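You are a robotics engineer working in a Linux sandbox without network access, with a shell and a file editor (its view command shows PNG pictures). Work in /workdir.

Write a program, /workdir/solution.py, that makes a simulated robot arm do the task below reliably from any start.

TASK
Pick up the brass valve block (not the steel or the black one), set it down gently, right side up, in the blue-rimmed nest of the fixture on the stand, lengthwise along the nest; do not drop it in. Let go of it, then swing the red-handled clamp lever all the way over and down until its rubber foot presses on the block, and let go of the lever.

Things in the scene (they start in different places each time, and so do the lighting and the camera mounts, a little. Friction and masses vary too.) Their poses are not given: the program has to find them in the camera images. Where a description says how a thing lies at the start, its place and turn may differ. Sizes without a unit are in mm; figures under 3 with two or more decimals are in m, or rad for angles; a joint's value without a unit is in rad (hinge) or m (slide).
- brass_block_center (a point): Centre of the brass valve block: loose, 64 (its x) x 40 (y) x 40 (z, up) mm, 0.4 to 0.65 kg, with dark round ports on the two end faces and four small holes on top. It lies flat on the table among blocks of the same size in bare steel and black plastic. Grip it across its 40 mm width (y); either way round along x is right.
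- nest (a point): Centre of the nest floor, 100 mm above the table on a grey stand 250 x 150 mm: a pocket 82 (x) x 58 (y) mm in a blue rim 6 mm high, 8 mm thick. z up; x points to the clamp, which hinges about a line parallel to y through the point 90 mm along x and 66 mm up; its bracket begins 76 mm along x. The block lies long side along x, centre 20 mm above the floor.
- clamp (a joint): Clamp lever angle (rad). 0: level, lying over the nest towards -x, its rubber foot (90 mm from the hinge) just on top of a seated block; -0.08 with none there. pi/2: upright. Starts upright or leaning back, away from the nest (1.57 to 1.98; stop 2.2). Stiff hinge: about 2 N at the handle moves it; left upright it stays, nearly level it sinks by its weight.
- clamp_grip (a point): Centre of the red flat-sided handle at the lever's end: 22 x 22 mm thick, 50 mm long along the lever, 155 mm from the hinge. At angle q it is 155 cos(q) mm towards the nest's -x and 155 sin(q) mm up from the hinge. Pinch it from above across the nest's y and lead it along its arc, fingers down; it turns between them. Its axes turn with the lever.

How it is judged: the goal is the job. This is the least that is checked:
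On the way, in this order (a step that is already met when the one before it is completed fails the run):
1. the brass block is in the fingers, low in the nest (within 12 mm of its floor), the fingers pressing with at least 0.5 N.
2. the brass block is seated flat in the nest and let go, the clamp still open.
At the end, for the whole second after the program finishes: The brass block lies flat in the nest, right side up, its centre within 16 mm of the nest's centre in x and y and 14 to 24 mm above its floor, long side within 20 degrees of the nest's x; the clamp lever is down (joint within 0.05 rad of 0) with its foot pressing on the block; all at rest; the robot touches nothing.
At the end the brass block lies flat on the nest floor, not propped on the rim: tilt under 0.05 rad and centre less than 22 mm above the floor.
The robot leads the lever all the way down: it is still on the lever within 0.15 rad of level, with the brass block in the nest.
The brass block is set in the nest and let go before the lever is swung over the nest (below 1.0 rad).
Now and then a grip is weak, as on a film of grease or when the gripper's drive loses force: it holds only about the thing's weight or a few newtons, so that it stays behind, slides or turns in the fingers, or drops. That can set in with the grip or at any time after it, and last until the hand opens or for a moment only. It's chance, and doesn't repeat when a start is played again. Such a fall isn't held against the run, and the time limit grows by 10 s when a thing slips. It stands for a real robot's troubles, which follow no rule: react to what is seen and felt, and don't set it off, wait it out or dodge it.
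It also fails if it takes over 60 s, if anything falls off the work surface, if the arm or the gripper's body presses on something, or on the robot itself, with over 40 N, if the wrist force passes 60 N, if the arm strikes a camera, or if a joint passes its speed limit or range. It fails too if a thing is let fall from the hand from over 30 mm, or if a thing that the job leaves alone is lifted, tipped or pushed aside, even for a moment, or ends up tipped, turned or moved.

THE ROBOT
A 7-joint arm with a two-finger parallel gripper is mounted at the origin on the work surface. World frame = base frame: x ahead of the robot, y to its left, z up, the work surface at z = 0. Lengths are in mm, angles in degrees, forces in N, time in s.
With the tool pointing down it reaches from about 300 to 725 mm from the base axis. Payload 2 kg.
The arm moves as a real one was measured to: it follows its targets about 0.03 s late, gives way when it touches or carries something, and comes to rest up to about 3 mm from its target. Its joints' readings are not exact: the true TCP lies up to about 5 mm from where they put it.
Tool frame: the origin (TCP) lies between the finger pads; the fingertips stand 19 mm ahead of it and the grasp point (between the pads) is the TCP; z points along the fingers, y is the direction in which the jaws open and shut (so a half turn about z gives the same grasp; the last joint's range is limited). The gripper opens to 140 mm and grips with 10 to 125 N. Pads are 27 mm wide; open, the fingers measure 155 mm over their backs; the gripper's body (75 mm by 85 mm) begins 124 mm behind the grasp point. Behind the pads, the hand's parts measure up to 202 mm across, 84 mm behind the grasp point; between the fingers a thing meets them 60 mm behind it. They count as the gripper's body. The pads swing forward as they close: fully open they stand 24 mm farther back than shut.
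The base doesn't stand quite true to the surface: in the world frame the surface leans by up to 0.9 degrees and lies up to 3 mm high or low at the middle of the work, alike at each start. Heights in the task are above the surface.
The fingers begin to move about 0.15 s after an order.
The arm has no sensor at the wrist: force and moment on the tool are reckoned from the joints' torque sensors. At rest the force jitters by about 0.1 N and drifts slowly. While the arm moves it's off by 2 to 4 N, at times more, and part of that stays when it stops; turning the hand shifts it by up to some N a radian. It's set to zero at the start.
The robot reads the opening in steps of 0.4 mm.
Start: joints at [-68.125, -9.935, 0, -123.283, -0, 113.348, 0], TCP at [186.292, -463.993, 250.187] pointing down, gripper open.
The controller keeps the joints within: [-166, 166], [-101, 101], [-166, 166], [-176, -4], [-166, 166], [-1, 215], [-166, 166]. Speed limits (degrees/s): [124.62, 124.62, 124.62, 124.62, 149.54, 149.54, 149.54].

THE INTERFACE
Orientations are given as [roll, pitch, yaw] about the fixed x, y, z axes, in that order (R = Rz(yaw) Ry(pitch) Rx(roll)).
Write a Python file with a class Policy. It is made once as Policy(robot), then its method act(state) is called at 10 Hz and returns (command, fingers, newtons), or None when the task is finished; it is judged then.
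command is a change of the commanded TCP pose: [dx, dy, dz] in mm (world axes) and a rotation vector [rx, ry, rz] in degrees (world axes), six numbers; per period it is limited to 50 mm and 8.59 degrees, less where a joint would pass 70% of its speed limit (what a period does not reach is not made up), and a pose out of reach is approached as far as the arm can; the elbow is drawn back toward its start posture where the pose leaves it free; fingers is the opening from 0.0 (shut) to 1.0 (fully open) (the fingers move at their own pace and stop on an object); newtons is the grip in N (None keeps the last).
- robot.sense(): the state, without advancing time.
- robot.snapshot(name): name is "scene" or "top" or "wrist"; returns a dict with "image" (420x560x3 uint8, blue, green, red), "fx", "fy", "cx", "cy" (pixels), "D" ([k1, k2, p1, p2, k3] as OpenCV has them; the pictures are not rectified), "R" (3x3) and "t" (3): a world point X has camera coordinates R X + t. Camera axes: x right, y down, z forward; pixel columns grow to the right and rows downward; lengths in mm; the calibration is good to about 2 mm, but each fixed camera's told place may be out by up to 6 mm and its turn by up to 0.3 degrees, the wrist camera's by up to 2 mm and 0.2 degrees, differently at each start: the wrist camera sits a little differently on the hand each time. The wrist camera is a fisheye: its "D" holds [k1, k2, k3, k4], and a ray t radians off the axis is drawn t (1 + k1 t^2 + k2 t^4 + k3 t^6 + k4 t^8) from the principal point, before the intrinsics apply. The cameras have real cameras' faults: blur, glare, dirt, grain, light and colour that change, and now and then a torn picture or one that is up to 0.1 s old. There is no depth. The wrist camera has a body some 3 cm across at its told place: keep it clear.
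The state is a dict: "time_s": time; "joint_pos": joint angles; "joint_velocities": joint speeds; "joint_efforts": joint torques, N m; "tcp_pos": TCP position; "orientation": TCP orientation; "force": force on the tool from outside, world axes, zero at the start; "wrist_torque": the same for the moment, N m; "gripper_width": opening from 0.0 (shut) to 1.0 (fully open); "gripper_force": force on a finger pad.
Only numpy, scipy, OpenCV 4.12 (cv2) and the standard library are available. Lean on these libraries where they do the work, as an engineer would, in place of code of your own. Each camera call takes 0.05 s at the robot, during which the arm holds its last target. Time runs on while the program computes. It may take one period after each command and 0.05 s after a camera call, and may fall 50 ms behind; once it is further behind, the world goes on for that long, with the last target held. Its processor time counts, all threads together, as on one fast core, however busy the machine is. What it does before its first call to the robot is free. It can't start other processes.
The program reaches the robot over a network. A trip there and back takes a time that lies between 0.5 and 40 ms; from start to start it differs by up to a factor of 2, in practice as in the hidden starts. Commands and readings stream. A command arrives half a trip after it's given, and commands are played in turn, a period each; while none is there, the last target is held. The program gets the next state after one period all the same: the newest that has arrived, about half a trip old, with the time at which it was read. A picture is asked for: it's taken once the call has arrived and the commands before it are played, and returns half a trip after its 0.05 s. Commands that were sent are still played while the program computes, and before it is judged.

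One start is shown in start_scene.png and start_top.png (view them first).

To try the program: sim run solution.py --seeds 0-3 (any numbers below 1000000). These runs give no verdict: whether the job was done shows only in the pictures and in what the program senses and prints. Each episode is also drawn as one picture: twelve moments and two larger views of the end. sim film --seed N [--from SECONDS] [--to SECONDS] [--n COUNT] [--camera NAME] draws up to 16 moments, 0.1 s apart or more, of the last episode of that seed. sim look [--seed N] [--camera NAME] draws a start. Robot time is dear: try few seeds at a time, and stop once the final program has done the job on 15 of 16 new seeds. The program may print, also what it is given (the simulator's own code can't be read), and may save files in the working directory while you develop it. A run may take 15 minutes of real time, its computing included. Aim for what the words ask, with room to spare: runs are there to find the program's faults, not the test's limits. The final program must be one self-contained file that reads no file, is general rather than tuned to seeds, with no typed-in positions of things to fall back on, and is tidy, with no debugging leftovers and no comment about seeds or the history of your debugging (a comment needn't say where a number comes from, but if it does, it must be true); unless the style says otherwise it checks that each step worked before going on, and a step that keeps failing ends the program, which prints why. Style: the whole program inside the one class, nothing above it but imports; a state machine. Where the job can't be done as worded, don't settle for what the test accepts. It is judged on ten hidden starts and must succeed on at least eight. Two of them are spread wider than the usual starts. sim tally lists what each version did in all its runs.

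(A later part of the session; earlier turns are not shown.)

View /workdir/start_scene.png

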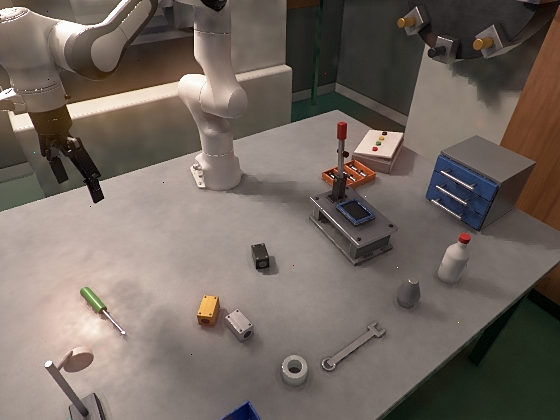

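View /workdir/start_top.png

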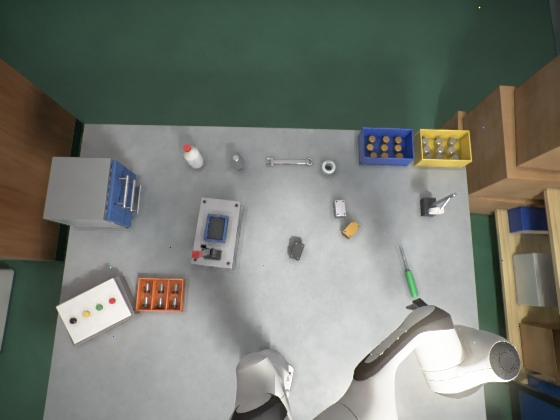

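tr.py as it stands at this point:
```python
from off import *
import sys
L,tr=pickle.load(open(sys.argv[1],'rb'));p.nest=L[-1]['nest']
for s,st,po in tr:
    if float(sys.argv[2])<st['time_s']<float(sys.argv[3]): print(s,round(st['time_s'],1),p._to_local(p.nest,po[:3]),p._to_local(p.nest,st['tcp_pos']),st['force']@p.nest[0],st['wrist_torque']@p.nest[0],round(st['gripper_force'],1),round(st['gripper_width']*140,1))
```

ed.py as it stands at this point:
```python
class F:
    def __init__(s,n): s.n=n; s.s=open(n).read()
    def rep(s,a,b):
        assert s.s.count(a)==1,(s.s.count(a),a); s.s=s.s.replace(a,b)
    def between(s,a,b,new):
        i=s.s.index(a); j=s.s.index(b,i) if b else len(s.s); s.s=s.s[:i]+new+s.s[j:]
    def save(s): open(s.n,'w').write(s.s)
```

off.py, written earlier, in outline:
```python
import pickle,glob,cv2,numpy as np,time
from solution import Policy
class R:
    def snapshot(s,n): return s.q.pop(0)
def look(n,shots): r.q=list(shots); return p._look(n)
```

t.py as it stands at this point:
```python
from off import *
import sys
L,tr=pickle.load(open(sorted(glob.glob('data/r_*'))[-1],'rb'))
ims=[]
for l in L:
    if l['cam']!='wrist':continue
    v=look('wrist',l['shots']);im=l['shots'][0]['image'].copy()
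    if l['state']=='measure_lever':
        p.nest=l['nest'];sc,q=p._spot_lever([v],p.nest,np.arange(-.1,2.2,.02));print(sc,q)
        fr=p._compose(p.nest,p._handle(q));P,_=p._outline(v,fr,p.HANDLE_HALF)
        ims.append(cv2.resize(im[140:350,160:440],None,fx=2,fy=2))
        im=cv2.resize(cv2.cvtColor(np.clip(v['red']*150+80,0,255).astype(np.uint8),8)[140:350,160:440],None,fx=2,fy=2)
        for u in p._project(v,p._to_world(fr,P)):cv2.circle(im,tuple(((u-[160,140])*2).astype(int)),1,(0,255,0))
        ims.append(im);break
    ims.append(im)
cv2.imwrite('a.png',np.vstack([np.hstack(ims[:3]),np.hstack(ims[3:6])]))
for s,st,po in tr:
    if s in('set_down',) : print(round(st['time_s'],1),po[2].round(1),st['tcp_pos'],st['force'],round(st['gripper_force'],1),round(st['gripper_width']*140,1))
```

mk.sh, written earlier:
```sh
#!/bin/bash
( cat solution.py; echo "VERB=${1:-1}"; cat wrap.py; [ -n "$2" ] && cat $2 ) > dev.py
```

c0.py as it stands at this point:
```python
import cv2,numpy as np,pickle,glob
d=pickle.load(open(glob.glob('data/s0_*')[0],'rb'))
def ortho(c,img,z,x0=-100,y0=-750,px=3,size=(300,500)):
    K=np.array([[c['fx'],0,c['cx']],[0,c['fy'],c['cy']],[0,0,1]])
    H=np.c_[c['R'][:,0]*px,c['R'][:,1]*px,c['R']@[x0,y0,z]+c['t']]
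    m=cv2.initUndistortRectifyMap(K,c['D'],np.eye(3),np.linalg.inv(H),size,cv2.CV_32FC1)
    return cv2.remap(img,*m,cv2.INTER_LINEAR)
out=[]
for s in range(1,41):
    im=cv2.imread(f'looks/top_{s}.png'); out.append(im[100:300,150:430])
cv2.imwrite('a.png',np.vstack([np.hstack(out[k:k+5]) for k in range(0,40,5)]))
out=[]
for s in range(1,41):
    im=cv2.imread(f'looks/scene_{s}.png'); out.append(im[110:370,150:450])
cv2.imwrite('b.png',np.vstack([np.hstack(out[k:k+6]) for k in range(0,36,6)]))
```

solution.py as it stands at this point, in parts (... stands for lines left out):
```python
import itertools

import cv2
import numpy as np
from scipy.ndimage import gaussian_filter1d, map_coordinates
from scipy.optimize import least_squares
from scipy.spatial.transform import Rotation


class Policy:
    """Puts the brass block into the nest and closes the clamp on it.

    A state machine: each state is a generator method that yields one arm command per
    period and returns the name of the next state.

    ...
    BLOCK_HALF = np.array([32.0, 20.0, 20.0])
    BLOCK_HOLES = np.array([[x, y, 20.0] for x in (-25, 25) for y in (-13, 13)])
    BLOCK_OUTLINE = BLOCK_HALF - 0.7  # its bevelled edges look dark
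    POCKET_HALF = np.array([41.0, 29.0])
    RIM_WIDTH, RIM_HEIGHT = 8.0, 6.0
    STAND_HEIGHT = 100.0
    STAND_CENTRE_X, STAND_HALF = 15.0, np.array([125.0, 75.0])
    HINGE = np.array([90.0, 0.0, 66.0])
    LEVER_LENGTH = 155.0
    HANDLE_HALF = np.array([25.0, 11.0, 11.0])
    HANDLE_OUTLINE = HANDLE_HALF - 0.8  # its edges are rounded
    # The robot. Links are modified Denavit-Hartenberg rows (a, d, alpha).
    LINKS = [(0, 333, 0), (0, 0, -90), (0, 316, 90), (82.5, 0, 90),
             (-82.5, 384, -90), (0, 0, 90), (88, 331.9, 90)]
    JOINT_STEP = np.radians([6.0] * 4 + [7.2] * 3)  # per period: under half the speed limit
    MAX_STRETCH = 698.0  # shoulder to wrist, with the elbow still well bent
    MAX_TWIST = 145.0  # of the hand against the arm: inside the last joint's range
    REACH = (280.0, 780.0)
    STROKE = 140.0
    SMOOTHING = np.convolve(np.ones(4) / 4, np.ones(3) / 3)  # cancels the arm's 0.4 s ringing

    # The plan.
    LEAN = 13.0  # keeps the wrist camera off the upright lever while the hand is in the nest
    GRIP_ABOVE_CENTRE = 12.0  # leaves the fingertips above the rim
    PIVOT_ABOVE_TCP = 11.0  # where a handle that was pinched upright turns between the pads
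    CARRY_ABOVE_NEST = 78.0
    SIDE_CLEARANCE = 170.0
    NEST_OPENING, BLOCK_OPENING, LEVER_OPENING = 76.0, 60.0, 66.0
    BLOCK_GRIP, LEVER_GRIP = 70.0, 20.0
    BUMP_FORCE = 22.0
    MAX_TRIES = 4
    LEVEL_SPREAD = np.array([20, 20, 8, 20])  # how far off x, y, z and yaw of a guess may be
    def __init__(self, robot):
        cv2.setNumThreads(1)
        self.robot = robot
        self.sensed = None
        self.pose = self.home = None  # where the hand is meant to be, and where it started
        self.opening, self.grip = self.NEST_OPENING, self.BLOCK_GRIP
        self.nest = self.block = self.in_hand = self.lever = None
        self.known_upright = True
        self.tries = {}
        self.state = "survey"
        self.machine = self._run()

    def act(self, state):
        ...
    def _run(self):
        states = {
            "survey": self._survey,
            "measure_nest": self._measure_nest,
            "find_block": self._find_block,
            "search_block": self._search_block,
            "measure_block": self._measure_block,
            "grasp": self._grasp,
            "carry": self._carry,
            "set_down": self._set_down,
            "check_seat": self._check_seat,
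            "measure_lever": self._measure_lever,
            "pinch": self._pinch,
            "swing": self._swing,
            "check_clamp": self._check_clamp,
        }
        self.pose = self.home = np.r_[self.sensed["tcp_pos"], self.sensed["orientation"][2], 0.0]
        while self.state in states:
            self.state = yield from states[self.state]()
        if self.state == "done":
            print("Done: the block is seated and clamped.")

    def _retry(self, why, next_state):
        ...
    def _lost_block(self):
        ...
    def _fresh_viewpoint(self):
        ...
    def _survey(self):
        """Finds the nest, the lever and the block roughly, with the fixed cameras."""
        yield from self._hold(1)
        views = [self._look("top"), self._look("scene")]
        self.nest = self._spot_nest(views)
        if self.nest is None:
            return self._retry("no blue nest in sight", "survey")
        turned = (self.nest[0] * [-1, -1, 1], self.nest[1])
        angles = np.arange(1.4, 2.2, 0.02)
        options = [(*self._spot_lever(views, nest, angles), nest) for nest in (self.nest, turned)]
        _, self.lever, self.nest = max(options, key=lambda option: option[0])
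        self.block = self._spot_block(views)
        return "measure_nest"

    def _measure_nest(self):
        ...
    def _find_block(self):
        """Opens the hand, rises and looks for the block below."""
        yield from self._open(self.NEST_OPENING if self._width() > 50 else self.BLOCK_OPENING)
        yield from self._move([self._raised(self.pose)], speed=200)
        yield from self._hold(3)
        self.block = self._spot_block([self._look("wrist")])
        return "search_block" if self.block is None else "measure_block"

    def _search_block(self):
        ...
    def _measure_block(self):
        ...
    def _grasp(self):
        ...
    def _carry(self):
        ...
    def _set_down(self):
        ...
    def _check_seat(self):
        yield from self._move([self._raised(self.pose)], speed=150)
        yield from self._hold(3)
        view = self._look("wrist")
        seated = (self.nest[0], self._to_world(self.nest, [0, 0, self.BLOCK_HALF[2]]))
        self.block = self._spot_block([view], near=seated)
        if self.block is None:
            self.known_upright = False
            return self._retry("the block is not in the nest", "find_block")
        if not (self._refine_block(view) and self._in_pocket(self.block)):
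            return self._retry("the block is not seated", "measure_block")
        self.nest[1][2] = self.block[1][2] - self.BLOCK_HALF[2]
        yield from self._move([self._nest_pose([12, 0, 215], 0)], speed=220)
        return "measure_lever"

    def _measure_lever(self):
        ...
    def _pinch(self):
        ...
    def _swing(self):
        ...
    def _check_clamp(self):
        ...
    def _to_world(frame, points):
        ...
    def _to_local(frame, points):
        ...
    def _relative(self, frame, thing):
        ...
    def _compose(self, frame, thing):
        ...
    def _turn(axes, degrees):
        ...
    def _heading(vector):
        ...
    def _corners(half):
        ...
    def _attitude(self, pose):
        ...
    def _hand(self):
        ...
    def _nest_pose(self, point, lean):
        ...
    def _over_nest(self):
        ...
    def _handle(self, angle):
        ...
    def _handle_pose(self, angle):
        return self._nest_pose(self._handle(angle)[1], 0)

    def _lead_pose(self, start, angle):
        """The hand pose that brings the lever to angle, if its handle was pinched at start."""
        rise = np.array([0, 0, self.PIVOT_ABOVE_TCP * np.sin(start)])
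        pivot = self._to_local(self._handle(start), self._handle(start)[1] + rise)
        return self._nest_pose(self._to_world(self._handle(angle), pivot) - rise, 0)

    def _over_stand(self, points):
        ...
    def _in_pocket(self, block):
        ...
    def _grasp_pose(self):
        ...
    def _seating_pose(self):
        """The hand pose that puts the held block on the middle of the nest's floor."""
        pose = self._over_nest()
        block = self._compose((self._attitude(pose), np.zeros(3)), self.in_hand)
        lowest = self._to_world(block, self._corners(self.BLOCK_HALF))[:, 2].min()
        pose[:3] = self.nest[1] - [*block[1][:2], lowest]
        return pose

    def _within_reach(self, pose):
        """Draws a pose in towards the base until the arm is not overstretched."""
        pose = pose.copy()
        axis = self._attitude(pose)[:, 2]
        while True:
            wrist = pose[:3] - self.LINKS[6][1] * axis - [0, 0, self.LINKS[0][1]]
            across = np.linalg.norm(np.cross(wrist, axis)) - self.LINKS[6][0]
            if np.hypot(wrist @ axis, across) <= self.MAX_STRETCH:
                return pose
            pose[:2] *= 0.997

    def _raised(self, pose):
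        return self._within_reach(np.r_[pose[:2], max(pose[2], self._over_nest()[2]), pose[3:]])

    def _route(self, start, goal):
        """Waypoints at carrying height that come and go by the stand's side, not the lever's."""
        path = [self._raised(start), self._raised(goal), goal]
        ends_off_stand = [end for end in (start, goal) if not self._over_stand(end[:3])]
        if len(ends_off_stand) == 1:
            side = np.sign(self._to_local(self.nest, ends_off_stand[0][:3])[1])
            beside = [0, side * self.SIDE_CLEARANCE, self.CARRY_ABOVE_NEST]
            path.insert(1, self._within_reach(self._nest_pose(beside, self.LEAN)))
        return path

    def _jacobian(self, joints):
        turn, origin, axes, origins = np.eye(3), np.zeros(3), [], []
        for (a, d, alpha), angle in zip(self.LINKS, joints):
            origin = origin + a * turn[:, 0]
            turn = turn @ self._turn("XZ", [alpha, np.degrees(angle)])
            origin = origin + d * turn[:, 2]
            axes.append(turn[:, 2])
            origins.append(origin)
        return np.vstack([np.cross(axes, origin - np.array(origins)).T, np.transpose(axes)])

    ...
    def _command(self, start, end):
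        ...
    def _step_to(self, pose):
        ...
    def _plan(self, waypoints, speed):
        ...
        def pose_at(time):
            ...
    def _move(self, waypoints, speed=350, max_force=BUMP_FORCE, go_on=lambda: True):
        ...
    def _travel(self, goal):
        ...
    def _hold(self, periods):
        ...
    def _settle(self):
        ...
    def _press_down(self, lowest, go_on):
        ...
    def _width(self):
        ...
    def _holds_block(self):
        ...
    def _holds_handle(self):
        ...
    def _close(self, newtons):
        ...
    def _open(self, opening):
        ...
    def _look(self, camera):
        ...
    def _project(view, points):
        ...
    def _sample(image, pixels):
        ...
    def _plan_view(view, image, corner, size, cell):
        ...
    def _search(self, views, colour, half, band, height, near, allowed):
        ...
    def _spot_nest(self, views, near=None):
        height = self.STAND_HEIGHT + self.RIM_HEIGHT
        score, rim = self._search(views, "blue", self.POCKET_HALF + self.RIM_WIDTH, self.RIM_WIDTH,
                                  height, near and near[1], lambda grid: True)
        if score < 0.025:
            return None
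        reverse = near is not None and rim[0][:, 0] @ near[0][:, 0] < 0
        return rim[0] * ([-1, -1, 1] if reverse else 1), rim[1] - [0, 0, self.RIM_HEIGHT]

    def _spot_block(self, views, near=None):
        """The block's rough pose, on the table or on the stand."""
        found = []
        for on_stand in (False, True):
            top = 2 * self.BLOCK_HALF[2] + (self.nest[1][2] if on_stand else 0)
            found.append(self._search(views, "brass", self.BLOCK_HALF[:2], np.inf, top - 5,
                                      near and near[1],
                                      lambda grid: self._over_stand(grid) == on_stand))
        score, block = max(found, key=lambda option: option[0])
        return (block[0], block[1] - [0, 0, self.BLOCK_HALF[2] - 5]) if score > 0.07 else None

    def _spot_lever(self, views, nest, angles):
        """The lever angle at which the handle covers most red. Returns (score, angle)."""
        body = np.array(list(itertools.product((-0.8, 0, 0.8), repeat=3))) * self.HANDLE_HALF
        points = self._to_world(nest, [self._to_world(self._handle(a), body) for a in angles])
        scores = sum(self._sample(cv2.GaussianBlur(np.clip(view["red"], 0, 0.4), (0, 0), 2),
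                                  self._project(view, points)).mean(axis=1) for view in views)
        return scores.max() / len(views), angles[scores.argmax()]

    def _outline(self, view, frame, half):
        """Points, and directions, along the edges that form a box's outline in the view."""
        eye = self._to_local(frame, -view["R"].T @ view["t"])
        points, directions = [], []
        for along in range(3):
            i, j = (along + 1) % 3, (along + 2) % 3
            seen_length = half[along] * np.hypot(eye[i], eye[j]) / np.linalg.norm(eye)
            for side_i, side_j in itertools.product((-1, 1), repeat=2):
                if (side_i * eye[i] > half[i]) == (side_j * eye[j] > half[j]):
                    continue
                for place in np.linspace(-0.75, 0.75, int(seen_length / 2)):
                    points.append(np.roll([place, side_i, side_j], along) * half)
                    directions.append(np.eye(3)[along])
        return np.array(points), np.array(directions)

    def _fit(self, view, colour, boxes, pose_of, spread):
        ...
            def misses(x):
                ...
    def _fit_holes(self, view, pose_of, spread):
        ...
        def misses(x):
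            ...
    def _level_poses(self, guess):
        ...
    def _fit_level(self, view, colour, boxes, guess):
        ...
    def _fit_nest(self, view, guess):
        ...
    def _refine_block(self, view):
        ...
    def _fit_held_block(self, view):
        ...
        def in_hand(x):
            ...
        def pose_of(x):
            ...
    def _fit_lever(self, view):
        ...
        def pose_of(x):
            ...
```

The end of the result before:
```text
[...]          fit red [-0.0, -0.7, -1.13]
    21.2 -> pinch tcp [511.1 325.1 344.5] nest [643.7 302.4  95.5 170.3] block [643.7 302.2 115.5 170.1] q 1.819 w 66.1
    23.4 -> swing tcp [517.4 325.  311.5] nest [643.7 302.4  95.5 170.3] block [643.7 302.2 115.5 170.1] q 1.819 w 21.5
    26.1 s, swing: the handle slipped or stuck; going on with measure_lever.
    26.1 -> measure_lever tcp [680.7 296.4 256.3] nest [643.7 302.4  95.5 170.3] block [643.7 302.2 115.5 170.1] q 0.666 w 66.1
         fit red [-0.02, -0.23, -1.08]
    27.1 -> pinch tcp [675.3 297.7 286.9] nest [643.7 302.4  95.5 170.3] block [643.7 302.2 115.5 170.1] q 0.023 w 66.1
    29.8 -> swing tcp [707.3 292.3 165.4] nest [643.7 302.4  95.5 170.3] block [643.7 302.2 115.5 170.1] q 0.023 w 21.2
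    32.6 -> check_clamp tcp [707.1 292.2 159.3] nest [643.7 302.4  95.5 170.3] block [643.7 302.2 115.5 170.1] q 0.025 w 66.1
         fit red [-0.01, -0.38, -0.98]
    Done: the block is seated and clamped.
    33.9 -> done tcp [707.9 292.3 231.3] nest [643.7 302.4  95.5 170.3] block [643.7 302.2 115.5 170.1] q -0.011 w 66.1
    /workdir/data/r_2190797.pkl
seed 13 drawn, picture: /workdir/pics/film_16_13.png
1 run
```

```bash
cd /workdir; python3 tr.py data/r_2188576.pkl 9.4 12.8 | cut -c1-150; echo; python3 tr.py data/r_2190447.pkl 9.3 10.3| cut -c1-150; echo;  python3 tr.py data/r_2189915.pkl 17.9 20.3| cut -c1-150; echo; python3 tr.py data/r_2189915.pkl 30.5 36.6 | awk 'NR%3==0'
python3 - <<'E'
from ed import F
f=F('solution.py')
f.rep('''    LEAN = 13.0  # keeps the wrist camera off the upright lever while the hand is in the nest
''','''    MAX_LEAN = 13.0  # keeps the wrist camera well off the upright lever at the nest
    CAMERA_CLEARANCE = 33.0  # least distance from the wrist camera's centre to the handle
''')
f.rep('''    STROKE = 140.0
''','''    STROKE = 140.0
    CAMERA_IN_HAND = np.array([-78.0, 12.0, -205.0])
''')
f.rep('''        self.known_upright = True
''','''        self.lean, self.lever_lean = self.MAX_LEAN, 0.0
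        self.known_upright = True
''')
f.rep('''        self.block = self._spot_block(views)
''','''        self.block = self._spot_block(views)
        self._choose_leans()
''')
f.s=f.s.replace("self.LEAN","self.lean")
f.rep("self._nest_pose([12, 0, 215], 0)","self._nest_pose([12, 0, 215], self.lever_lean)")
f.rep("self._nest_pose(self._handle(angle)[1], 0)","self._nest_pose(self._handle(angle)[1], self.lever_lean)")
f.rep("pivot) - rise, 0)","pivot) - rise, self.lever_lean)")
f.between("    def _within_reach(","    def _route(",'''    def _reaches(self, pose):
        axis = self._attitude(pose)[:, 2]
        wrist = pose[:3] - self.LINKS[6][1] * axis - [0, 0, self.LINKS[0][1]]
        across = np.linalg.norm(np.cross(wrist, axis)) - self.LINKS[6][0]
        return np.hypot(wrist @ axis, across) <= self.MAX_STRETCH

    def _within_reach(self, pose):
        """Draws a pose in towards the base until the arm is not overstretched."""
        pose = pose.copy()
        while not self._reaches(pose):
            pose[:2] *= 0.997
        return pose

    def _camera_clear(self, lean):
        """Whether the wrist camera misses the lever when the block is set down at this lean."""
        pose = self._nest_pose([0, 0, self.BLOCK_HALF[2] + self.GRIP_ABOVE_CENTRE], lean)
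        camera = self._to_world((self._attitude(pose), pose[:3]), self.CAMERA_IN_HAND)
        handle = self._compose(self.nest, self._handle(max(self.lever - 0.08, np.pi / 2)))
        return -self._to_local(handle, camera)[2] - self.HANDLE_HALF[2] > self.CAMERA_CLEARANCE

    def _choose_leans(self):
        """Leaning outwards costs reach: far from the base, lean only as much as is needed."""
        while self.lean > 0 and self._camera_clear(self.lean - 1):
            poses = [self._over_nest()] + ([self._grasp_pose()] if self.block else [])
            if all(map(self._reaches, poses)):
                break
            self.lean -= 1
        while self.lever_lean > -20:
            if all(self._reaches(self._lead_pose(np.pi / 2, a) + [0, 0, 30, 0, 0])
                   for a in (0, 0.5, 1.0)):
                break
            self.lever_lean -= 2

    def _raised(self, pose):
        pose = np.r_[pose[:2], max(pose[2], self._over_nest()[2]), pose[3:]]
        return pose if self._over_stand(pose[:3]) else self._within_reach(pose)

''')
f.rep('''        pose = pose.copy()
        while not self._reaches(pose):''','''        pose = pose.copy()
        while not self._reaches(pose) and not self._over_stand(pose[:3]):''')
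f.rep('''        pose = np.r_[pose[:2], max(pose[2], self._over_nest()[2]), pose[3:]]
        return pose if self._over_stand(pose[:3]) else self._within_reach(pose)
''','''        return self._within_reach(np.r_[pose[:2], max(pose[2], self._over_nest()[2]), pose[3:]])
''')
f.rep("Draws a pose in towards the base until the arm is not overstretched.","Draws a pose in until the arm is not overstretched, except where the lever is near.")
f.save()
E
cat > t.py <<'E'
from off import *
for x,y,yaw,q in [(520,100,180,1.6),(644,302,170,1.86),(644,302,200,1.6),(672,340,200,1.6),(672,340,160,1.9),(672,340,200,1.98)]:
    p.nest=(p._turn('z',yaw),np.array([x,y,95.]));p.lever=q;p.lean=13;p.lever_lean=0;p.block=(np.eye(3),np.array([500,-200,20.]));p._choose_leans()
    def st(pose):
        axis = p._attitude(pose)[:, 2];w=pose[:3]-331.9*axis-[0,0,333];return round(np.hypot(w@axis,np.linalg.norm(np.cross(w,axis))-88))
    print(x,y,yaw,q,p.lean,p.lever_lean,st(p._over_nest()),st(p._nest_pose([12,0,215],p.lever_lean)),st(p._handle_pose(q)+[0,0,30,0,0]),st(p._handle_pose(0)+[0,0,70,0,0]))
E
python3 t.py
```

```text
grasp 9.5 [255.  333.4 -64.7] [254.3 334.1 -63.3] [-1.8 -0.6  2.4] [ 0.3  0.3 -0.1] 72.2 37.0
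carry 9.6 [255.  333.4 -62.7] [254.4 334.1 -63.3] [-1.3 -0.5  2. ] [ 0.5  0.1 -0. ] 72.2 37.0
carry 9.7 [255.  333.4 -56.4] [254.3 334.1 -63.3] [-1.4 -0.5 -0.2] [ 0.6  0.2 -0.1] 72.1 37.0
carry 9.8 [255.  333.4 -43.9] [254.4 334.2 -62.7] [-1.2 -0.5 -6.2] [ 0.9  0.3 -0.1] 71.5 37.0
carry 9.9 [255.  333.4 -25.2] [254.7 334.3 -56.2] [-1.3 -1.2 -8.9] [ 1.   0.2 -0.1] 71.5 37.0
carry 10.0 [255.  333.4  -2.2] [254.1 334.7 -38.1] [-0.7 -0.1 -8. ] [ 1.   0.3 -0.1] 71.5 37.0
carry 10.1 [254.3 333.   21.9] [253.6 334.8 -13.4] [ 0.2 -0.4 -5.6] [0.9 0.3 0. ] 71.6 37.0
carry 10.2 [251.1 330.9  43.2] [253.7 334.3  11.6] [-0.9 -0.1 -5.3] [ 0.9  0.2 -0.1] 71.6 37.0
carry 10.3 [243.7 326.2  59.4] [252.4 333.1  34.3] [-1.4  0.4 -4.9] [ 0.9  0.1 -0.1] 71.6 37.0
carry 10.4 [231.1 318.1  69.4] [247.4 329.8  53. ] [ 0.3  1.9 -5.1] [ 1.   0.1 -0. ] 71.6 37.0
carry 10.5 [213.9 307.1  74. ] [237.1 322.5  65.6] [-1.1  1.5 -5.5] [ 1.1  0.1 -0.2] 71.6 37.0
carry 10.6 [193.9 294.3  75.2] [221.3 310.9  72. ] [-0.3  1.  -5. ] [ 0.9  0.2 -0.1] 71.6 37.0
carry 10.7 [172.9 280.8  75.2] [201.4 297.5  73.2] [-1.7  0.6 -4.3] [ 0.7  0.4 -0.2] 71.6 37.0
carry 10.8 [151.8 267.3  75.2] [179.9 284.   71.8] [-3.8  0.6 -6.6] [ 0.8  0.5 -0.3] 71.6 37.0
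carry 10.9 [130.8 253.8  75.2] [158.6 270.6  71.1] [-4.   1.5 -7.5] [ 0.8  0.6 -0.3] 71.6 37.0
carry 11.0 [109.7 240.3  75.2] [137.9 257.1  71.6] [-3.2  0.7 -4.9] [ 0.6  0.6 -0.3] 71.6 37.0
carry 11.1 [ 88.7 226.8  75.2] [117.1 243.5  72. ] [-4.1  1.9 -6. ] [ 0.6  0.6 -0.3] 71.6 37.0
carry 11.2 [ 67.6 213.3  75.2] [ 96.  230.   71.6] [-4.3 -0.8 -6.9] [ 0.7  0.7 -0.4] 71.6 37.0
carry 11.3 [ 47.1 199.6  75.2] [ 75.  216.5  71.2] [-5.1 -0.6 -6.4] [ 0.5  0.8 -0.4] 71.6 37.0
carry 11.4 [ 28.8 184.6  75.2] [ 54.2 203.   71.2] [-6.3  1.4 -7.3] [ 0.5  0.9 -0.4] 71.6 37.0
carry 11.5 [ 14.5 167.4  75.2] [ 34.6 188.6  71.1] [-6.7  1.  -7. ] [ 0.4  0.9 -0.4] 71.6 37.0
carry 11.6 [  5.5 147.3  75.2] [ 18.3 172.6  70.9] [-7.9  1.9 -5.4] [ 0.2  0.9 -0.3] 70.1 37.0
carry 11.7 [  1.3 124.6  75.2] [  6.8 153.7  70.9] [-8.6  1.5 -6.3] [ 0.3  1.  -0.3] 74.9 36.7
carry 11.8 [  0.  100.3  75.2] [  0.9 132.3  71.2] [-6.5  1.3 -5.3] [ 0.2  0.9 -0.2] 74.9 36.7
carry 11.9 [ 0.  75.3 75.2] [ -1.7 109.5  71.9] [-7.3  1.2 -5.6] [ 0.3  1.  -0.2] 74.9 36.7
carry 12.0 [ 0.  51.3 75.2] [-1.3 84.2 72.2] [-6.9  0.6 -5.4] [ 0.2  0.8 -0.3] 75.0 36.7
carry 12.1 [-0.  30.5 75.2] [-0.4 59.3 72.6] [-5.5  0.4 -5.5] [ 0.1  0.7 -0.2] 75.0 36.7
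carry 12.2 [ 0.  14.7 75.2] [-0.4 36.5 72.7] [-6.3 -0.7 -5.9] [ 0.   0.8 -0.3] 75.0 36.7
carry 12.3 [-0.   5.3 75.2] [-0.3 18.3 72.4] [-7.4 -1.2 -5.4] [-0.1  0.8 -0.4] 75.0 36.7
carry 12.4 [-0.   1.1 75.2] [-0.3  6.7 72.1] [-7.4 -0.7 -4.2] [-0.2  0.7 -0.4] 75.0 36.7
carry 12.5 [ 0.   0.  75.2] [-0.3  2.  72.1] [-7.1 -0.  -5. ] [-0.   0.7 -0.3] 75.0 36.7
set_down 12.6 [ 0.   0.  75.2] [-0.2  1.2 72.2] [-7.   0.8 -5.2] [ 0.1  0.7 -0.3] 75.0 36.7
set_down 12.7 [ 0.   0.  75.2] [-0.3  1.6 72.2] [-7.   0.9 -5. ] [ 0.1  0.7 -0.3] 75.0 36.7
set_down 12.8 [ 0.   0.  75.2] [-0.3  1.6 72.1] [-7.3  0.8 -5.2] [ 0.1  0.7 -0.3] 75.0 36.7

grasp 9.4 [-32.1 516.6 -65. ] [-33.2 516.7 -63.3] [ 0.4 -1.4 -3.5] [ 0.4  1.7 -0.1] 71.4 37.0
grasp 9.5 [-32.1 516.6 -65. ] [-33.1 516.8 -63.5] [1.5 0.2 2.6] [ 0.4  0.8 -0. ] 72.1 37.0
carry 9.6 [-32.1 516.6 -62.9] [-33.1 516.8 -63.5] [ 1.5 -0.   1.9] [ 0.4  0.9 -0. ] 72.1 37.0
carry 9.7 [-32.1 516.6 -56.7] [-33.1 516.9 -63.5] [1.2 0.  0.2] [ 0.5  1.  -0. ] 70.4 37.0
carry 9.8 [-32.1 516.6 -44.2] [-33.  516.9 -62.7] [ 1.9 -0.  -4. ] [ 0.5  1.  -0.1] 50.5 37.8
carry 9.9 [-32.1 516.6 -25.4] [-32.9 516.7 -55.1] [ 1.7  0.3 -5.1] [ 0.4  0.5 -0.2] 42.3 37.8
carry 10.0 [-32.1 516.6  -2.5] [-33.3 517.1 -36.4] [3.9 1.6 0.7] [ 2.  -1.1  0.6] 6.7 35.2
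find_block 10.1 [-32.1 516.6  -2.5] [-34.  517.7 -10.7] [ 1.3  0.5 -1. ] [0.5 0.4 0. ] 0.0 0.8
find_block 10.2 [-32.1 516.6  -2.5] [-33.4 516.8   7.6] [ 0.6 -0.2  3.8] [0.3 0.  0. ] 0.0 0.0
find_block 10.3 [-32.1 516.6  -2.5] [-31. 516.   2.] [ 1.9 -1.4 -1.4] [0.6 0.1 0.3] 0.0 7.9

grasp 17.9 [-81.4 236.5 -66.2] [-82.1 236.  -65.4] [-3.   0.1  1.1] [ 0.1  0.6 -0. ] 72.6 37.4
carry 18.0 [-81.4 236.5 -64.1] [-82.2 236.  -65.3] [-3.1  0.   1.7] [ 0.   0.5 -0.1] 72.6 37.4
carry 18.1 [-81.4 236.5 -57.8] [-82.2 236.  -65.3] [-2.9  0.1 -0.1] [ 0.   0.5 -0.1] 72.5 37.4
carry 18.2 [-81.4 236.5 -45.3] [-82.2 236.  -64.9] [-2.6  0.4 -7.2] [-0.1  0.9 -0.1] 71.9 37.4
carry 18.3 [-81.4 236.5 -26.6] [-82.2 236.  -59.1] [-2.8  0.4 -9.6] [-0.1  1.  -0.1] 71.8 37.4
carry 18.4 [-81.4 236.5  -3.7] [-82.9 235.8 -41.2] [-1.8 -1.  -8.6] [-0.1  1.   0. ] 71.8 37.4
carry 18.5 [-81.  236.2  20.8] [-83.2 235.6 -15.7] [-3.3 -0.2 -6.8] [-0.1  0.9 -0.1] 71.8 37.4
carry 18.6 [-78.5 234.1  42.6] [-82.3 235.6  10.1] [-5.5 -2.3 -5.4] [-0.6  1.8 -0.1] 79.1 36.3
carry 18.7 [-72.4 229.2  59.7] [-81.2 235.   32.3] [-2.9 -2.9 -5.1] [-0.   1.1  0.1] 78.7 36.3
carry 18.8 [-61.5 220.2  70.6] [-77.5 232.4  51.3] [-2.4  0.  -4.9] [0.1 1.1 0.1] 78.7 36.3
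carry 18.9 [-46.2 207.6  75.8] [-69.1 225.   65.7] [-3.8  0.  -4.7] [0.1 1.1 0.1] 78.7 36.3
carry 19.0 [-29.8 191.9  77.3] [-55.  212.7  73.3] [-2.9  1.2 -3.6] [ 0.   1.2 -0. ] 78.7 36.3
carry 19.1 [-15.6 173.7  77.3] [-36.5 197.5  75.3] [-2.6  0.7 -5.7] [ 0.1  0.8 -0.1] 78.7 36.3
carry 19.2 [ -6.2 153.2  77.3] [-20.3 180.1  74.8] [-4.2 -0.3 -6.5] [ 0.1  0.8 -0. ] 78.7 36.3
carry 19.3 [ -1.5 130.4  77.3] [ -8.1 160.7  74.2] [-1.1  0.2 -6.4] [0.2 0.7 0. ] 78.7 36.3
carry 19.4 [  0.  106.1  77.3] [ -1.1 138.9  74. ] [-2.4 -0.1 -6.2] [ 0.2  0.9 -0. ] 78.7 36.3
carry 19.5 [ 0.  81.1 77.3] [  1.8 115.2  74. ] [-2.1  1.2 -5.3] [ 0.2  0.8 -0.1] 78.7 36.3
carry 19.6 [ 0.  56.6 77.3] [ 1.1 89.9 73.3] [-3.   0.6 -6.3] [ 0.1  0.9 -0.1] 78.6 36.3
carry 19.7 [ 0.  34.8 77.3] [ 0.6 64.8 72.3] [-2.6  1.6 -6.4] [ 0.   1.  -0.1] 78.6 36.3
carry 19.8 [ 0.  17.6 77.3] [ 0.5 41.4 72.2] [-3.   1.2 -6.2] [-0.   1.  -0.2] 78.6 36.3
carry 19.9 [ 0.   6.7 77.3] [ 0.8 21.8 72.6] [-3.3  0.3 -5.9] [-0.1  0.9 -0.2] 78.6 36.3
carry 20.0 [ 0.   1.6 77.3] [ 0.6  8.4 72.8] [-3.1 -0.7 -5.7] [-0.2  0.9 -0.2] 78.6 36.3
carry 20.1 [ 0.   0.  77.3] [ 0.   1.9 72.7] [-2.8 -0.7 -7. ] [-0.1  0.9 -0.1] 78.6 36.3
set_down 20.2 [ 0.   0.  77.3] [-0.5  0.3 72.8] [-2.7 -0.2 -6.9] [ 0.   0.9 -0.1] 78.6 36.3

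swing 30.8 [126.   -0.  216.1] [138.3  -0.3 213. ] [ 4.7 -1.9  1.6] [-0.  -1.7 -0.1] 20.0 21.5
swing 31.1 [100.1   0.  219.7] [118.9  -0.5 217.8] [ 5.1 -1.6  3.8] [ 0.2 -2.5 -0.2] 21.0 21.5
swing 31.4 [ 73.3  -0.  219.1] [ 92.3  -0.8 220.6] [ 6.6 -2.4  6.3] [ 0.3 -2.6 -0.2] 22.0 21.5
swing 31.7 [ 46.8   0.  214.2] [ 64.7  -0.9 219. ] [ 3.3 -1.6  7.8] [ 0.3 -2.4 -0.3] 23.2 21.5
swing 32.0 [ 21.5  -0.  205. ] [ 37.8  -1.  212.8] [ 1.9 -3.1  9.7] [-0.  -1.8 -0.2] 23.5 21.5
swing 32.3 [ -1.9  -0.  191.9] [ 11.3  -1.1 201.8] [ 0.8 -2.8  9.9] [-0.2 -1.1 -0.2] 23.6 21.5
swing 32.6 [-22.9   0.  175.1] [-13.1  -1.2 186.4] [-0.4 -3.2  9. ] [-0.3 -0.3 -0.2] 23.8 21.5
swing 32.9 [-40.9   0.  155.1] [-34.2  -1.1 167.5] [-2.7 -4.3  7.7] [-0.4  0.3 -0.1] 24.0 21.5
swing 33.2 [-55.3   0.  132.4] [-51.7  -1.1 145.6] [-3.3 -3.9  6.5] [-0.5  0.8 -0. ] 24.1 21.5
swing 33.5 [-65.9   0.  107.7] [-65.4  -1.1 121.6] [-6.1 -3.9  4.7] [-0.6  1.1 -0.1] 24.2 21.5
swing 33.8 [-72.3   0.   82.1] [-74.9  -1.   96. ] [-5.9 -2.2  4.3] [-0.5  1.4 -0.1] 24.0 21.5
swing 34.1 [-74.5   0.   66.9] [-79.7  -1.   73.1] [-7.6 -1.5  4.5] [-0.5  1.8 -0.1] 24.2 21.5
swing 34.4 [-74.6  -0.   64.1] [-80.3  -1.   67.8] [-7.6 -2.   4.6] [-0.2  1.8 -0.1] 24.5 21.5
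swing 34.7 [-74.6  -0.   60.2] [-80.6  -1.   64.5] [-8.  -2.6  3.6] [-0.3  1.9 -0.1] 24.7 21.5
swing 35.0 [-74.6  -0.   56.3] [-80.8  -1.   60.8] [-8.7 -2.9  4.8] [-0.3  2.  -0.1] 24.8 21.5
swing 35.3 [-74.6  -0.   52.4] [-81.1  -0.9  56.7] [-9.  -3.6  4.4] [-0.3  2.1 -0.1] 24.8 21.5
swing 35.6 [-74.6  -0.   48.5] [-81.2  -0.9  52.7] [-8.7 -4.2  3.6] [-0.3  2.1 -0.1] 24.8 21.5
swing 35.9 [-74.6  -0.   44.6] [-81.3  -0.9  50.3] [-7.3 -2.9  7.3] [ 0.   1.6 -0.1] 25.2 21.5
swing 36.2 [-74.6  -0.   43.3] [-81.2  -0.9  50.1] [-6.8 -2.4 11.7] [ 0.1  1.5 -0.1] 25.7 21.5
check_clamp 36.5 [-74.5  -0.   44.6] [-75.   -0.1  41.4] [-0.8 -0.2  0.4] [ 0.  0. -0.] 0.0 66.1
520 100 180 1.6 13 0 549 529 491 555
644 302 170 1.86 10 -4 696 668 602 695
644 302 200 1.6 9 -6 700 650 597 690
672 340 200 1.6 9 -12 740 652 598 694
672 340 160 1.9 2 -14 695 670 622 687
672 340 200 1.98 1 -12 693 652 543 694
```

```bash
cd /workdir; python3 - <<'E'
from ed import F
f=F('solution.py')
f.between("        path = [self._raised(start), self._raised(goal), goal]","    def _jacobian",'''        sides = [0 if self._over_stand(end[:3]) else np.sign(self._to_local(self.nest, end[:3])[1])
                 for end in (start, goal)]
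        beside = [self._nest_pose([0, side * self.SIDE_CLEARANCE, self.CARRY_ABOVE_NEST], self.lean)
                  for side in sides if side and sides[0] != sides[1]]
        return [*map(self._raised, [start, *beside, goal]), goal]

''')
f.rep("self._open(self.NEST_OPENING if self._width() > 50 else self.BLOCK_OPENING)","self._open(max(self.BLOCK_OPENING, self._width() + 4))")
f.save()
E
cat > t.py <<'E'
from off import *
d=pickle.load(open(glob.glob('data/s0_*')[0],'rb'))
orig=p._search; sc=[]
def spy(*a):
    r=orig(*a); sc.append(round(r[0],3)); return r
p._search=spy
for s in range(1,41):
    c=dict(d['top'][0]);c['image']=cv2.imread(f'looks/top_{s}.png');v=look('top',[c]*3)
    sc.clear();p.nest=n=p._spot_nest([v]);b=p._spot_block([v])
    A=np.arange(1.4,2.2,.02);l=[p._spot_lever([v],(n[0]*k,n[1]),A)[0] for k in (1,[-1,-1,1])]
    s2=orig([v],'brass',p.BLOCK_HALF[:2],np.inf,35,None,lambda g:np.linalg.norm(g-b[1],axis=-1)>80)
    n2=orig([v],'blue',p.POCKET_HALF+8,8,106,None,lambda g:np.linalg.norm(g-n[1],axis=-1)>130)
    print(s,sc,f(n),f(b),np.round(np.array(l)*100),'2nd %.3f'%s2[0],s2[1][1][:2],'%.3f'%n2[0],n2[1][1][:2])
E
python3 t.py
```

```text
1 [0.177, 0.232, 0.001] [512. 212. 100.  20.] [460.  -8.  20.  20.] [ 0. 23.] 2nd 0.069 [192. 672.] 0.041 [484. 576.]
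2 [0.123, 0.22, 0.004] [520. 208. 100. 160.] [ 500. -360.   20.  140.] [25.  0.] 2nd 0.082 [208. 604.] 0.042 [572. 508.]
3 [0.176, 0.224, 0.006] [556.  80. 100.   0.] [ 688. -272.   20.   50.] [ 1. 27.] 2nd 0.068 [224. 628.] 0.032 [580. 520.]
4 [0.163, 0.236, 0.003] [516. 108. 100. 170.] [ 544. -120.   20.   40.] [13.  0.] 2nd 0.078 [140. 624.] 0.059 [560. 540.]
5 [0.198, 0.235, 0.001] [608. 136. 100. 170.] [ 408. -196.   20.   70.] [25.  0.] 2nd 0.067 [284. 560.] 0.046 [564. 536.]
6 [0.177, 0.227, 0.006] [584. 244. 100. 170.] [ 444. -316.   20.  150.] [29.  1.] 2nd 0.090 [168. 660.] 0.044 [552. 548.]
7 [0.176, 0.22, 0.011] [596.  96. 100. 170.] [ 540. -288.   20.   30.] [18.  0.] 2nd 0.069 [196. 624.] 0.058 [576. 516.]
8 [0.173, 0.233, 0.002] [616. 108. 100.  10.] [ 432. -260.   20.  120.] [ 0. 27.] 2nd 0.073 [204. 632.] 0.054 [576. 524.]
9 [0.168, 0.23, 0.007] [628. 196. 100.  10.] [484. -44.  20.  80.] [12. 13.] 2nd 0.046 [304. 320.] 0.051 [564. 520.]
10 [0.183, 0.223, 0.004] [504. 148. 100. 170.] [ 388. -408.   20.  110.] [11.  0.] 2nd 0.071 [164. 588.] 0.050 [536. 500.]
11 [0.144, 0.151, 0.004] [616. 136. 100. 160.] [ 656. -344.   20.   20.] [20.  0.] 2nd 0.073 [216. 596.] 0.053 [580. 508.]
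12 [0.156, 0.235, 0.008] [604. 248. 100. 170.] [ 524. -264.   20.  110.] [23.  1.] 2nd 0.076 [204. 632.] 0.048 [632. 456.]
13 [0.16, 0.232, 0.013] [648. 276. 100. 170.] [504. -92.  20. 110.] [25. 11.] 2nd 0.072 [192. 620.] 0.055 [576. 524.]
14 [0.159, 0.223, 0.002] [596. 196. 100.  20.] [ 416. -268.   20.   80.] [16. 11.] 2nd 0.068 [184. 616.] 0.050 [552. 524.]
15 [0.167, 0.231, 0.003] [480. 276. 100. 160.] [ 384. -348.   20.   50.] [31.  0.] 2nd 0.074 [172. 612.] 0.052 [564. 532.]
16 [0.202, 0.232, 0.004] [632. 160. 100. 170.] [556. -88.  20.  10.] [22.  0.] 2nd 0.081 [240. 652.] 0.050 [636. 444.]
17 [0.174, 0.223, 0.002] [576. 148. 100. 170.] [ 640. -160.   20.   20.] [25.  0.] 2nd 0.069 [204. 648.] 0.027 [572. 528.]
18 [0.17, 0.227, 0.002] [484. 232. 100. 170.] [ 636. -172.   20.  140.] [19.  0.] 2nd 0.114 [268. 396.] 0.048 [560. 540.]
19 [0.184, 0.238, 0.008] [568. 288. 100. 160.] [436. -56.  20. 170.] [29.  3.] 2nd 0.072 [160. 636.] 0.064 [552. 544.]
20 [0.177, 0.232, 0.007] [536.  72. 100.   0.] [ 516. -256.   20.  160.] [ 0. 27.] 2nd 0.083 [124. 672.] 0.054 [564. 536.]
21 [0.156, 0.222, 0.004] [608. 204. 100. 160.] [ 604. -200.   20.   60.] [24.  0.] 2nd 0.063 [224. 656.] 0.031 [520. 556.]
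22 [0.176, 0.222, 0.003] [524. 172. 100.  10.] [ 440. -420.   20.  100.] [ 0. 10.] 2nd 0.068 [204. 628.] 0.040 [576. 524.]
23 [0.18, 0.217, 0.002] [576. 140. 100. 160.] [ 540. -348.   20.  140.] [30.  0.] 2nd 0.074 [196. 604.] 0.060 [588. 512.]
24 [0.169, 0.229, 0.004] [564. 116. 100.   0.] [ 504. -184.   20.   30.] [ 0. 24.] 2nd 0.076 [176. 648.] 0.045 [564. 536.]
25 [0.166, 0.212, 0.003] [596.  16. 100.   0.] [ 540. -444.   20.   60.] [ 1. 13.] 2nd 0.070 [204. 604.] 0.061 [568. 524.]
26 [0.182, 0.224, 0.004] [580.  80. 100.  10.] [ 704. -160.   20.   50.] [ 0. 14.] 2nd 0.074 [196. 612.] 0.053 [568. 516.]
27 [0.188, 0.233, 0.007] [524. 168. 100. 170.] [ 512. -236.   20.  130.] [25.  0.] 2nd 0.077 [220. 624.] 0.044 [624. 452.]
28 [0.171, 0.223, 0.001] [540. 124. 100. 160.] [ 648. -144.   20.  120.] [28.  0.] 2nd 0.066 [188. 616.] 0.065 [572. 528.]
29 [0.166, 0.227, 0.009] [492.  96. 100. 170.] [ 540. -148.   20.   50.] [27.  0.] 2nd 0.079 [164. 620.] 0.043 [592. 456.]
30 [0.195, 0.221, 0.001] [616.  64. 100.  10.] [ 428. -220.   20.   10.] [0. 5.] 2nd 0.077 [176. 604.] 0.060 [632. 456.]
31 [0.178, 0.217, 0.021] [560. 136. 100. 170.] [ 636. -220.   20.   30.] [27.  0.] 2nd 0.062 [244. 656.] 0.052 [604. 448.]
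32 [0.13, 0.212, 0.037] [556. 200. 100. 170.] [ 532. -336.   20.   20.] [19.  1.] 2nd 0.064 [200. 604.] 0.049 [588. 512.]
33 [0.206, 0.215, 0.003] [608. 224. 100. 170.] [ 640. -208.   20.   80.] [22.  0.] 2nd 0.082 [212. 636.] 0.038 [508. 536.]
34 [0.135, 0.225, 0.005] [484.  84. 100.  10.] [ 372. -316.   20.   20.] [0. 8.] 2nd 0.079 [164. 580.] 0.049 [536. 492.]
35 [0.18, 0.227, 0.0] [504. 172. 100.  20.] [ 416. -260.   20.   50.] [ 1. 20.] 2nd 0.089 [168. 620.] 0.061 [564. 536.]
36 [0.187, 0.231, 0.0] [588. 140. 100.   0.] [532. -92.  20.  10.] [ 0. 20.] 2nd 0.086 [200. 672.] 0.042 [492. 572.]
37 [0.196, 0.231, 0.003] [536.  68. 100.  10.] [ 420. -328.   20.   50.] [ 0. 19.] 2nd 0.058 [280. 312.] 0.052 [552. 544.]
38 [0.187, 0.228, 0.003] [592.  92. 100.  10.] [ 544. -144.   20.  170.] [ 0. 12.] 2nd 0.078 [200. 644.] 0.050 [616. 476.]
39 [0.181, 0.215, 0.004] [488. 228. 100. 170.] [ 360. -296.   20.  130.] [32.  0.] 2nd 0.070 [168. 640.] 0.052 [560. 536.]
40 [0.181, 0.219, 0.002] [476. 220. 100. 160.] [ 420. -372.   20.   60.] [24.  0.] 2nd 0.069 [192. 628.] 0.049 [564. 536.]
```

```bash
cd /workdir; python3 - <<'E'
from ed import F
f=F('solution.py')
f.between('''        """The lever angle at which the handle covers''',"    def _outline",'''        """The lever angle at which the handle looks reddest in all views: (score, angle)."""
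        body = np.array(list(itertools.product((-0.8, 0, 0.8), repeat=3))) * self.HANDLE_HALF
        points = self._to_world(nest, [self._to_world(self._handle(a), body) for a in angles])
        redness = [self._sample(cv2.GaussianBlur(np.minimum(view["red"], 0.4), (0, 0), 2),
                                self._project(view, points)).mean(axis=1) for view in views]
        scores = gmean(np.array(redness) + 0.005)
        return scores.max(), angles[scores.argmax()]

''')
f.rep("import Rotation\n","import Rotation\nfrom scipy.stats import gmean\n")
f.rep('''        return (block[0], block[1] - [0, 0, self.BLOCK_HALF[2] - 5]) if score > 0.07 else None
''','''        if score < (0.1 if near is None else 0.05):
            return None
        return block[0], block[1] - [0, 0, self.BLOCK_HALF[2] - 5]
''')
f.rep("score < 0.025","score < 0.04")
f.save()
E
cat > t.py <<'E'
from off import *
orig=p._search; sc=[]
def spy(*a):
    r=orig(*a); sc.append(round(r[0],3)); return r
p._search=spy
for fn in sorted(glob.glob('data/r_*')):
    L,tr=pickle.load(open(fn,'rb'));V=[look(l['cam'],l['shots']) for l in L[:4]]
    sc.clear();p.nest=n=p._spot_nest(V[:2]);b=p._spot_block(V[:2]);p._spot_nest([V[2]],n);p._spot_block([V[3]],b)
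    A=np.arange(1.4,2.2,.02);l=[p._spot_lever(V[:2],(n[0]*k,n[1]),A) for k in (1,[-1,-1,1])]
    print(sc,['%.2f %.2f'%x for x in l],[round(x['lever'],2) for x in L if x['state']=='measure_lever'][:1])
E
python3 t.py; ./mk.sh 0; sim run dev.py --seeds 14-21 | cut -c1-190
```

```text
[0.147, 0.205, 0.009, 0.181, 0.261, 0.0] ['0.26 1.80', '0.01 1.96'] [np.float64(1.8)]
[0.189, 0.211, 0.005, 0.227, 0.27, 0.0] ['0.05 1.40', '0.30 1.78'] [np.float64(1.78)]
[0.147, 0.205, 0.009, 0.183, 0.261, 0.0] ['0.26 1.80', '0.01 1.96'] [np.float64(1.8)]
[0.167, 0.202, 0.005, 0.22, 0.268, 0.0] ['0.27 1.80', '0.04 1.40'] [np.float64(1.8)]
[0.187, 0.197, 0.007, 0.227, 0.267, 0.0] ['0.27 1.90', '0.01 1.52'] [np.float64(1.9)]
[0.182, 0.214, 0.005, 0.246, 0.269, 0.0] ['0.28 1.66', '0.01 1.40'] [np.float64(1.66)]
[0.172, 0.157, 0.006, 0.204, 0.272, 0.0] ['0.26 1.64', '0.01 1.60'] [np.float64(1.64)]
[0.131, 0.192, 0.006, 0.219, 0.267, 0.0] ['0.02 1.86', '0.22 1.86'] [np.float64(1.86)]
[0.127, 0.193, 0.006, 0.219, 0.257, 0.0] ['0.01 1.40', '0.30 1.74'] [np.float64(1.74)]
[0.124, 0.149, 0.003, 0.223, 0.257, 0.0] ['0.27 1.92', '0.01 1.98'] [np.float64(1.92)]
[0.082, 0.211, 0.005, 0.234, 0.267, 0.0] ['0.21 1.90', '0.01 1.82'] [np.float64(1.88)]
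[0.126, 0.202, 0.007, 0.239, 0.255, 0.0] ['0.26 1.84', '0.02 2.00'] [np.float64(1.86)]
seed 14: ran (33.43 s, 0.18 s of it while the program computed)
  peaks (forces smoothed over 0.04 s; joint_speed as a share of its limit): {'wrist_N': 13.61, 'joint_speed': 0.5}
  printed:
    Done: the block is seated and clamped.
    /workdir/data/r_2192455.pkl
seed 15: ran (36.81 s, 0.16 s of it while the program computed)
  peaks (forces smoothed over 0.04 s; joint_speed as a share of its limit): {'wrist_N': 13.53, 'joint_speed': 0.38}
  printed:
    Done: the block is seated and clamped.
    /workdir/data/r_2192452.pkl
seed 16: ran (31.27 s, 0.17 s of it while the program computed)
  peaks (forces smoothed over 0.04 s; joint_speed as a share of its limit): {'wrist_N': 11.59, 'joint_speed': 0.43}
  printed:
    Done: the block is seated and clamped.
    /workdir/data/r_2192414.pkl
seed 17: ran (37.16 s, 0.23 s of it while the program computed)
  peaks (forces smoothed over 0.04 s; joint_speed as a share of its limit): {'wrist_N': 9.12, 'joint_speed': 0.43}
  printed:
    9.7 s, carry: the block slipped out; going on with find_block.
    Done: the block is seated and clamped.
    /workdir/data/r_2192547.pkl
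seed 18: ran (31.37 s, 0.14 s of it while the program computed)
  peaks (forces smoothed over 0.04 s; joint_speed as a share of its limit): {'wrist_N': 11.36, 'joint_speed': 0.49}
  printed:
    Done: the block is seated and clamped.
    /workdir/data/r_2192777.pkl
seed 19: ran (30.95 s, 0.13 s of it while the program computed)
  peaks (forces smoothed over 0.04 s; joint_speed as a share of its limit): {'wrist_N': 11.42, 'joint_speed': 0.45}
  printed:
    Done: the block is seated and clamped.
    /workdir/data/r_2192797.pkl
seed 20: ran (37.7 s, 0.23 s of it while the program computed)
  peaks (forces smoothed over 0.04 s; joint_speed as a share of its limit): {'wrist_N': 9.86, 'joint_speed': 0.3}
  printed:
    9.7 s, carry: the block slipped out; going on with find_block.
    Done: the block is seated and clamped.
    /workdir/data/r_2192931.pkl
seed 21: ran (32.65 s, 0.17 s of it while the program computed)
  peaks (forces smoothed over 0.04 s; joint_speed as a share of its limit): {'wrist_N': 11.51, 'joint_speed': 0.47}
  printed:
    Done: the block is seated and clamped.
    /workdir/data/r_2192899.pkl
seed 14 drawn, picture: /workdir/pics/film_24_14.png
seed 15 drawn, picture: /workdir/pics/film_24_15.png
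seed 16 drawn, picture: /workdir/pics/film_24_16.png
seed 17 drawn, picture: /workdir/pics/film_24_17.png
seed 18 drawn, picture: /workdir/pics/film_24_18.png
seed 19 drawn, picture: /workdir/pics/film_24_19.png
seed 20 drawn, picture: /workdir/pics/film_24_20.png
seed 21 drawn, picture: /workdir/pics/film_24_21.png
8 run
```

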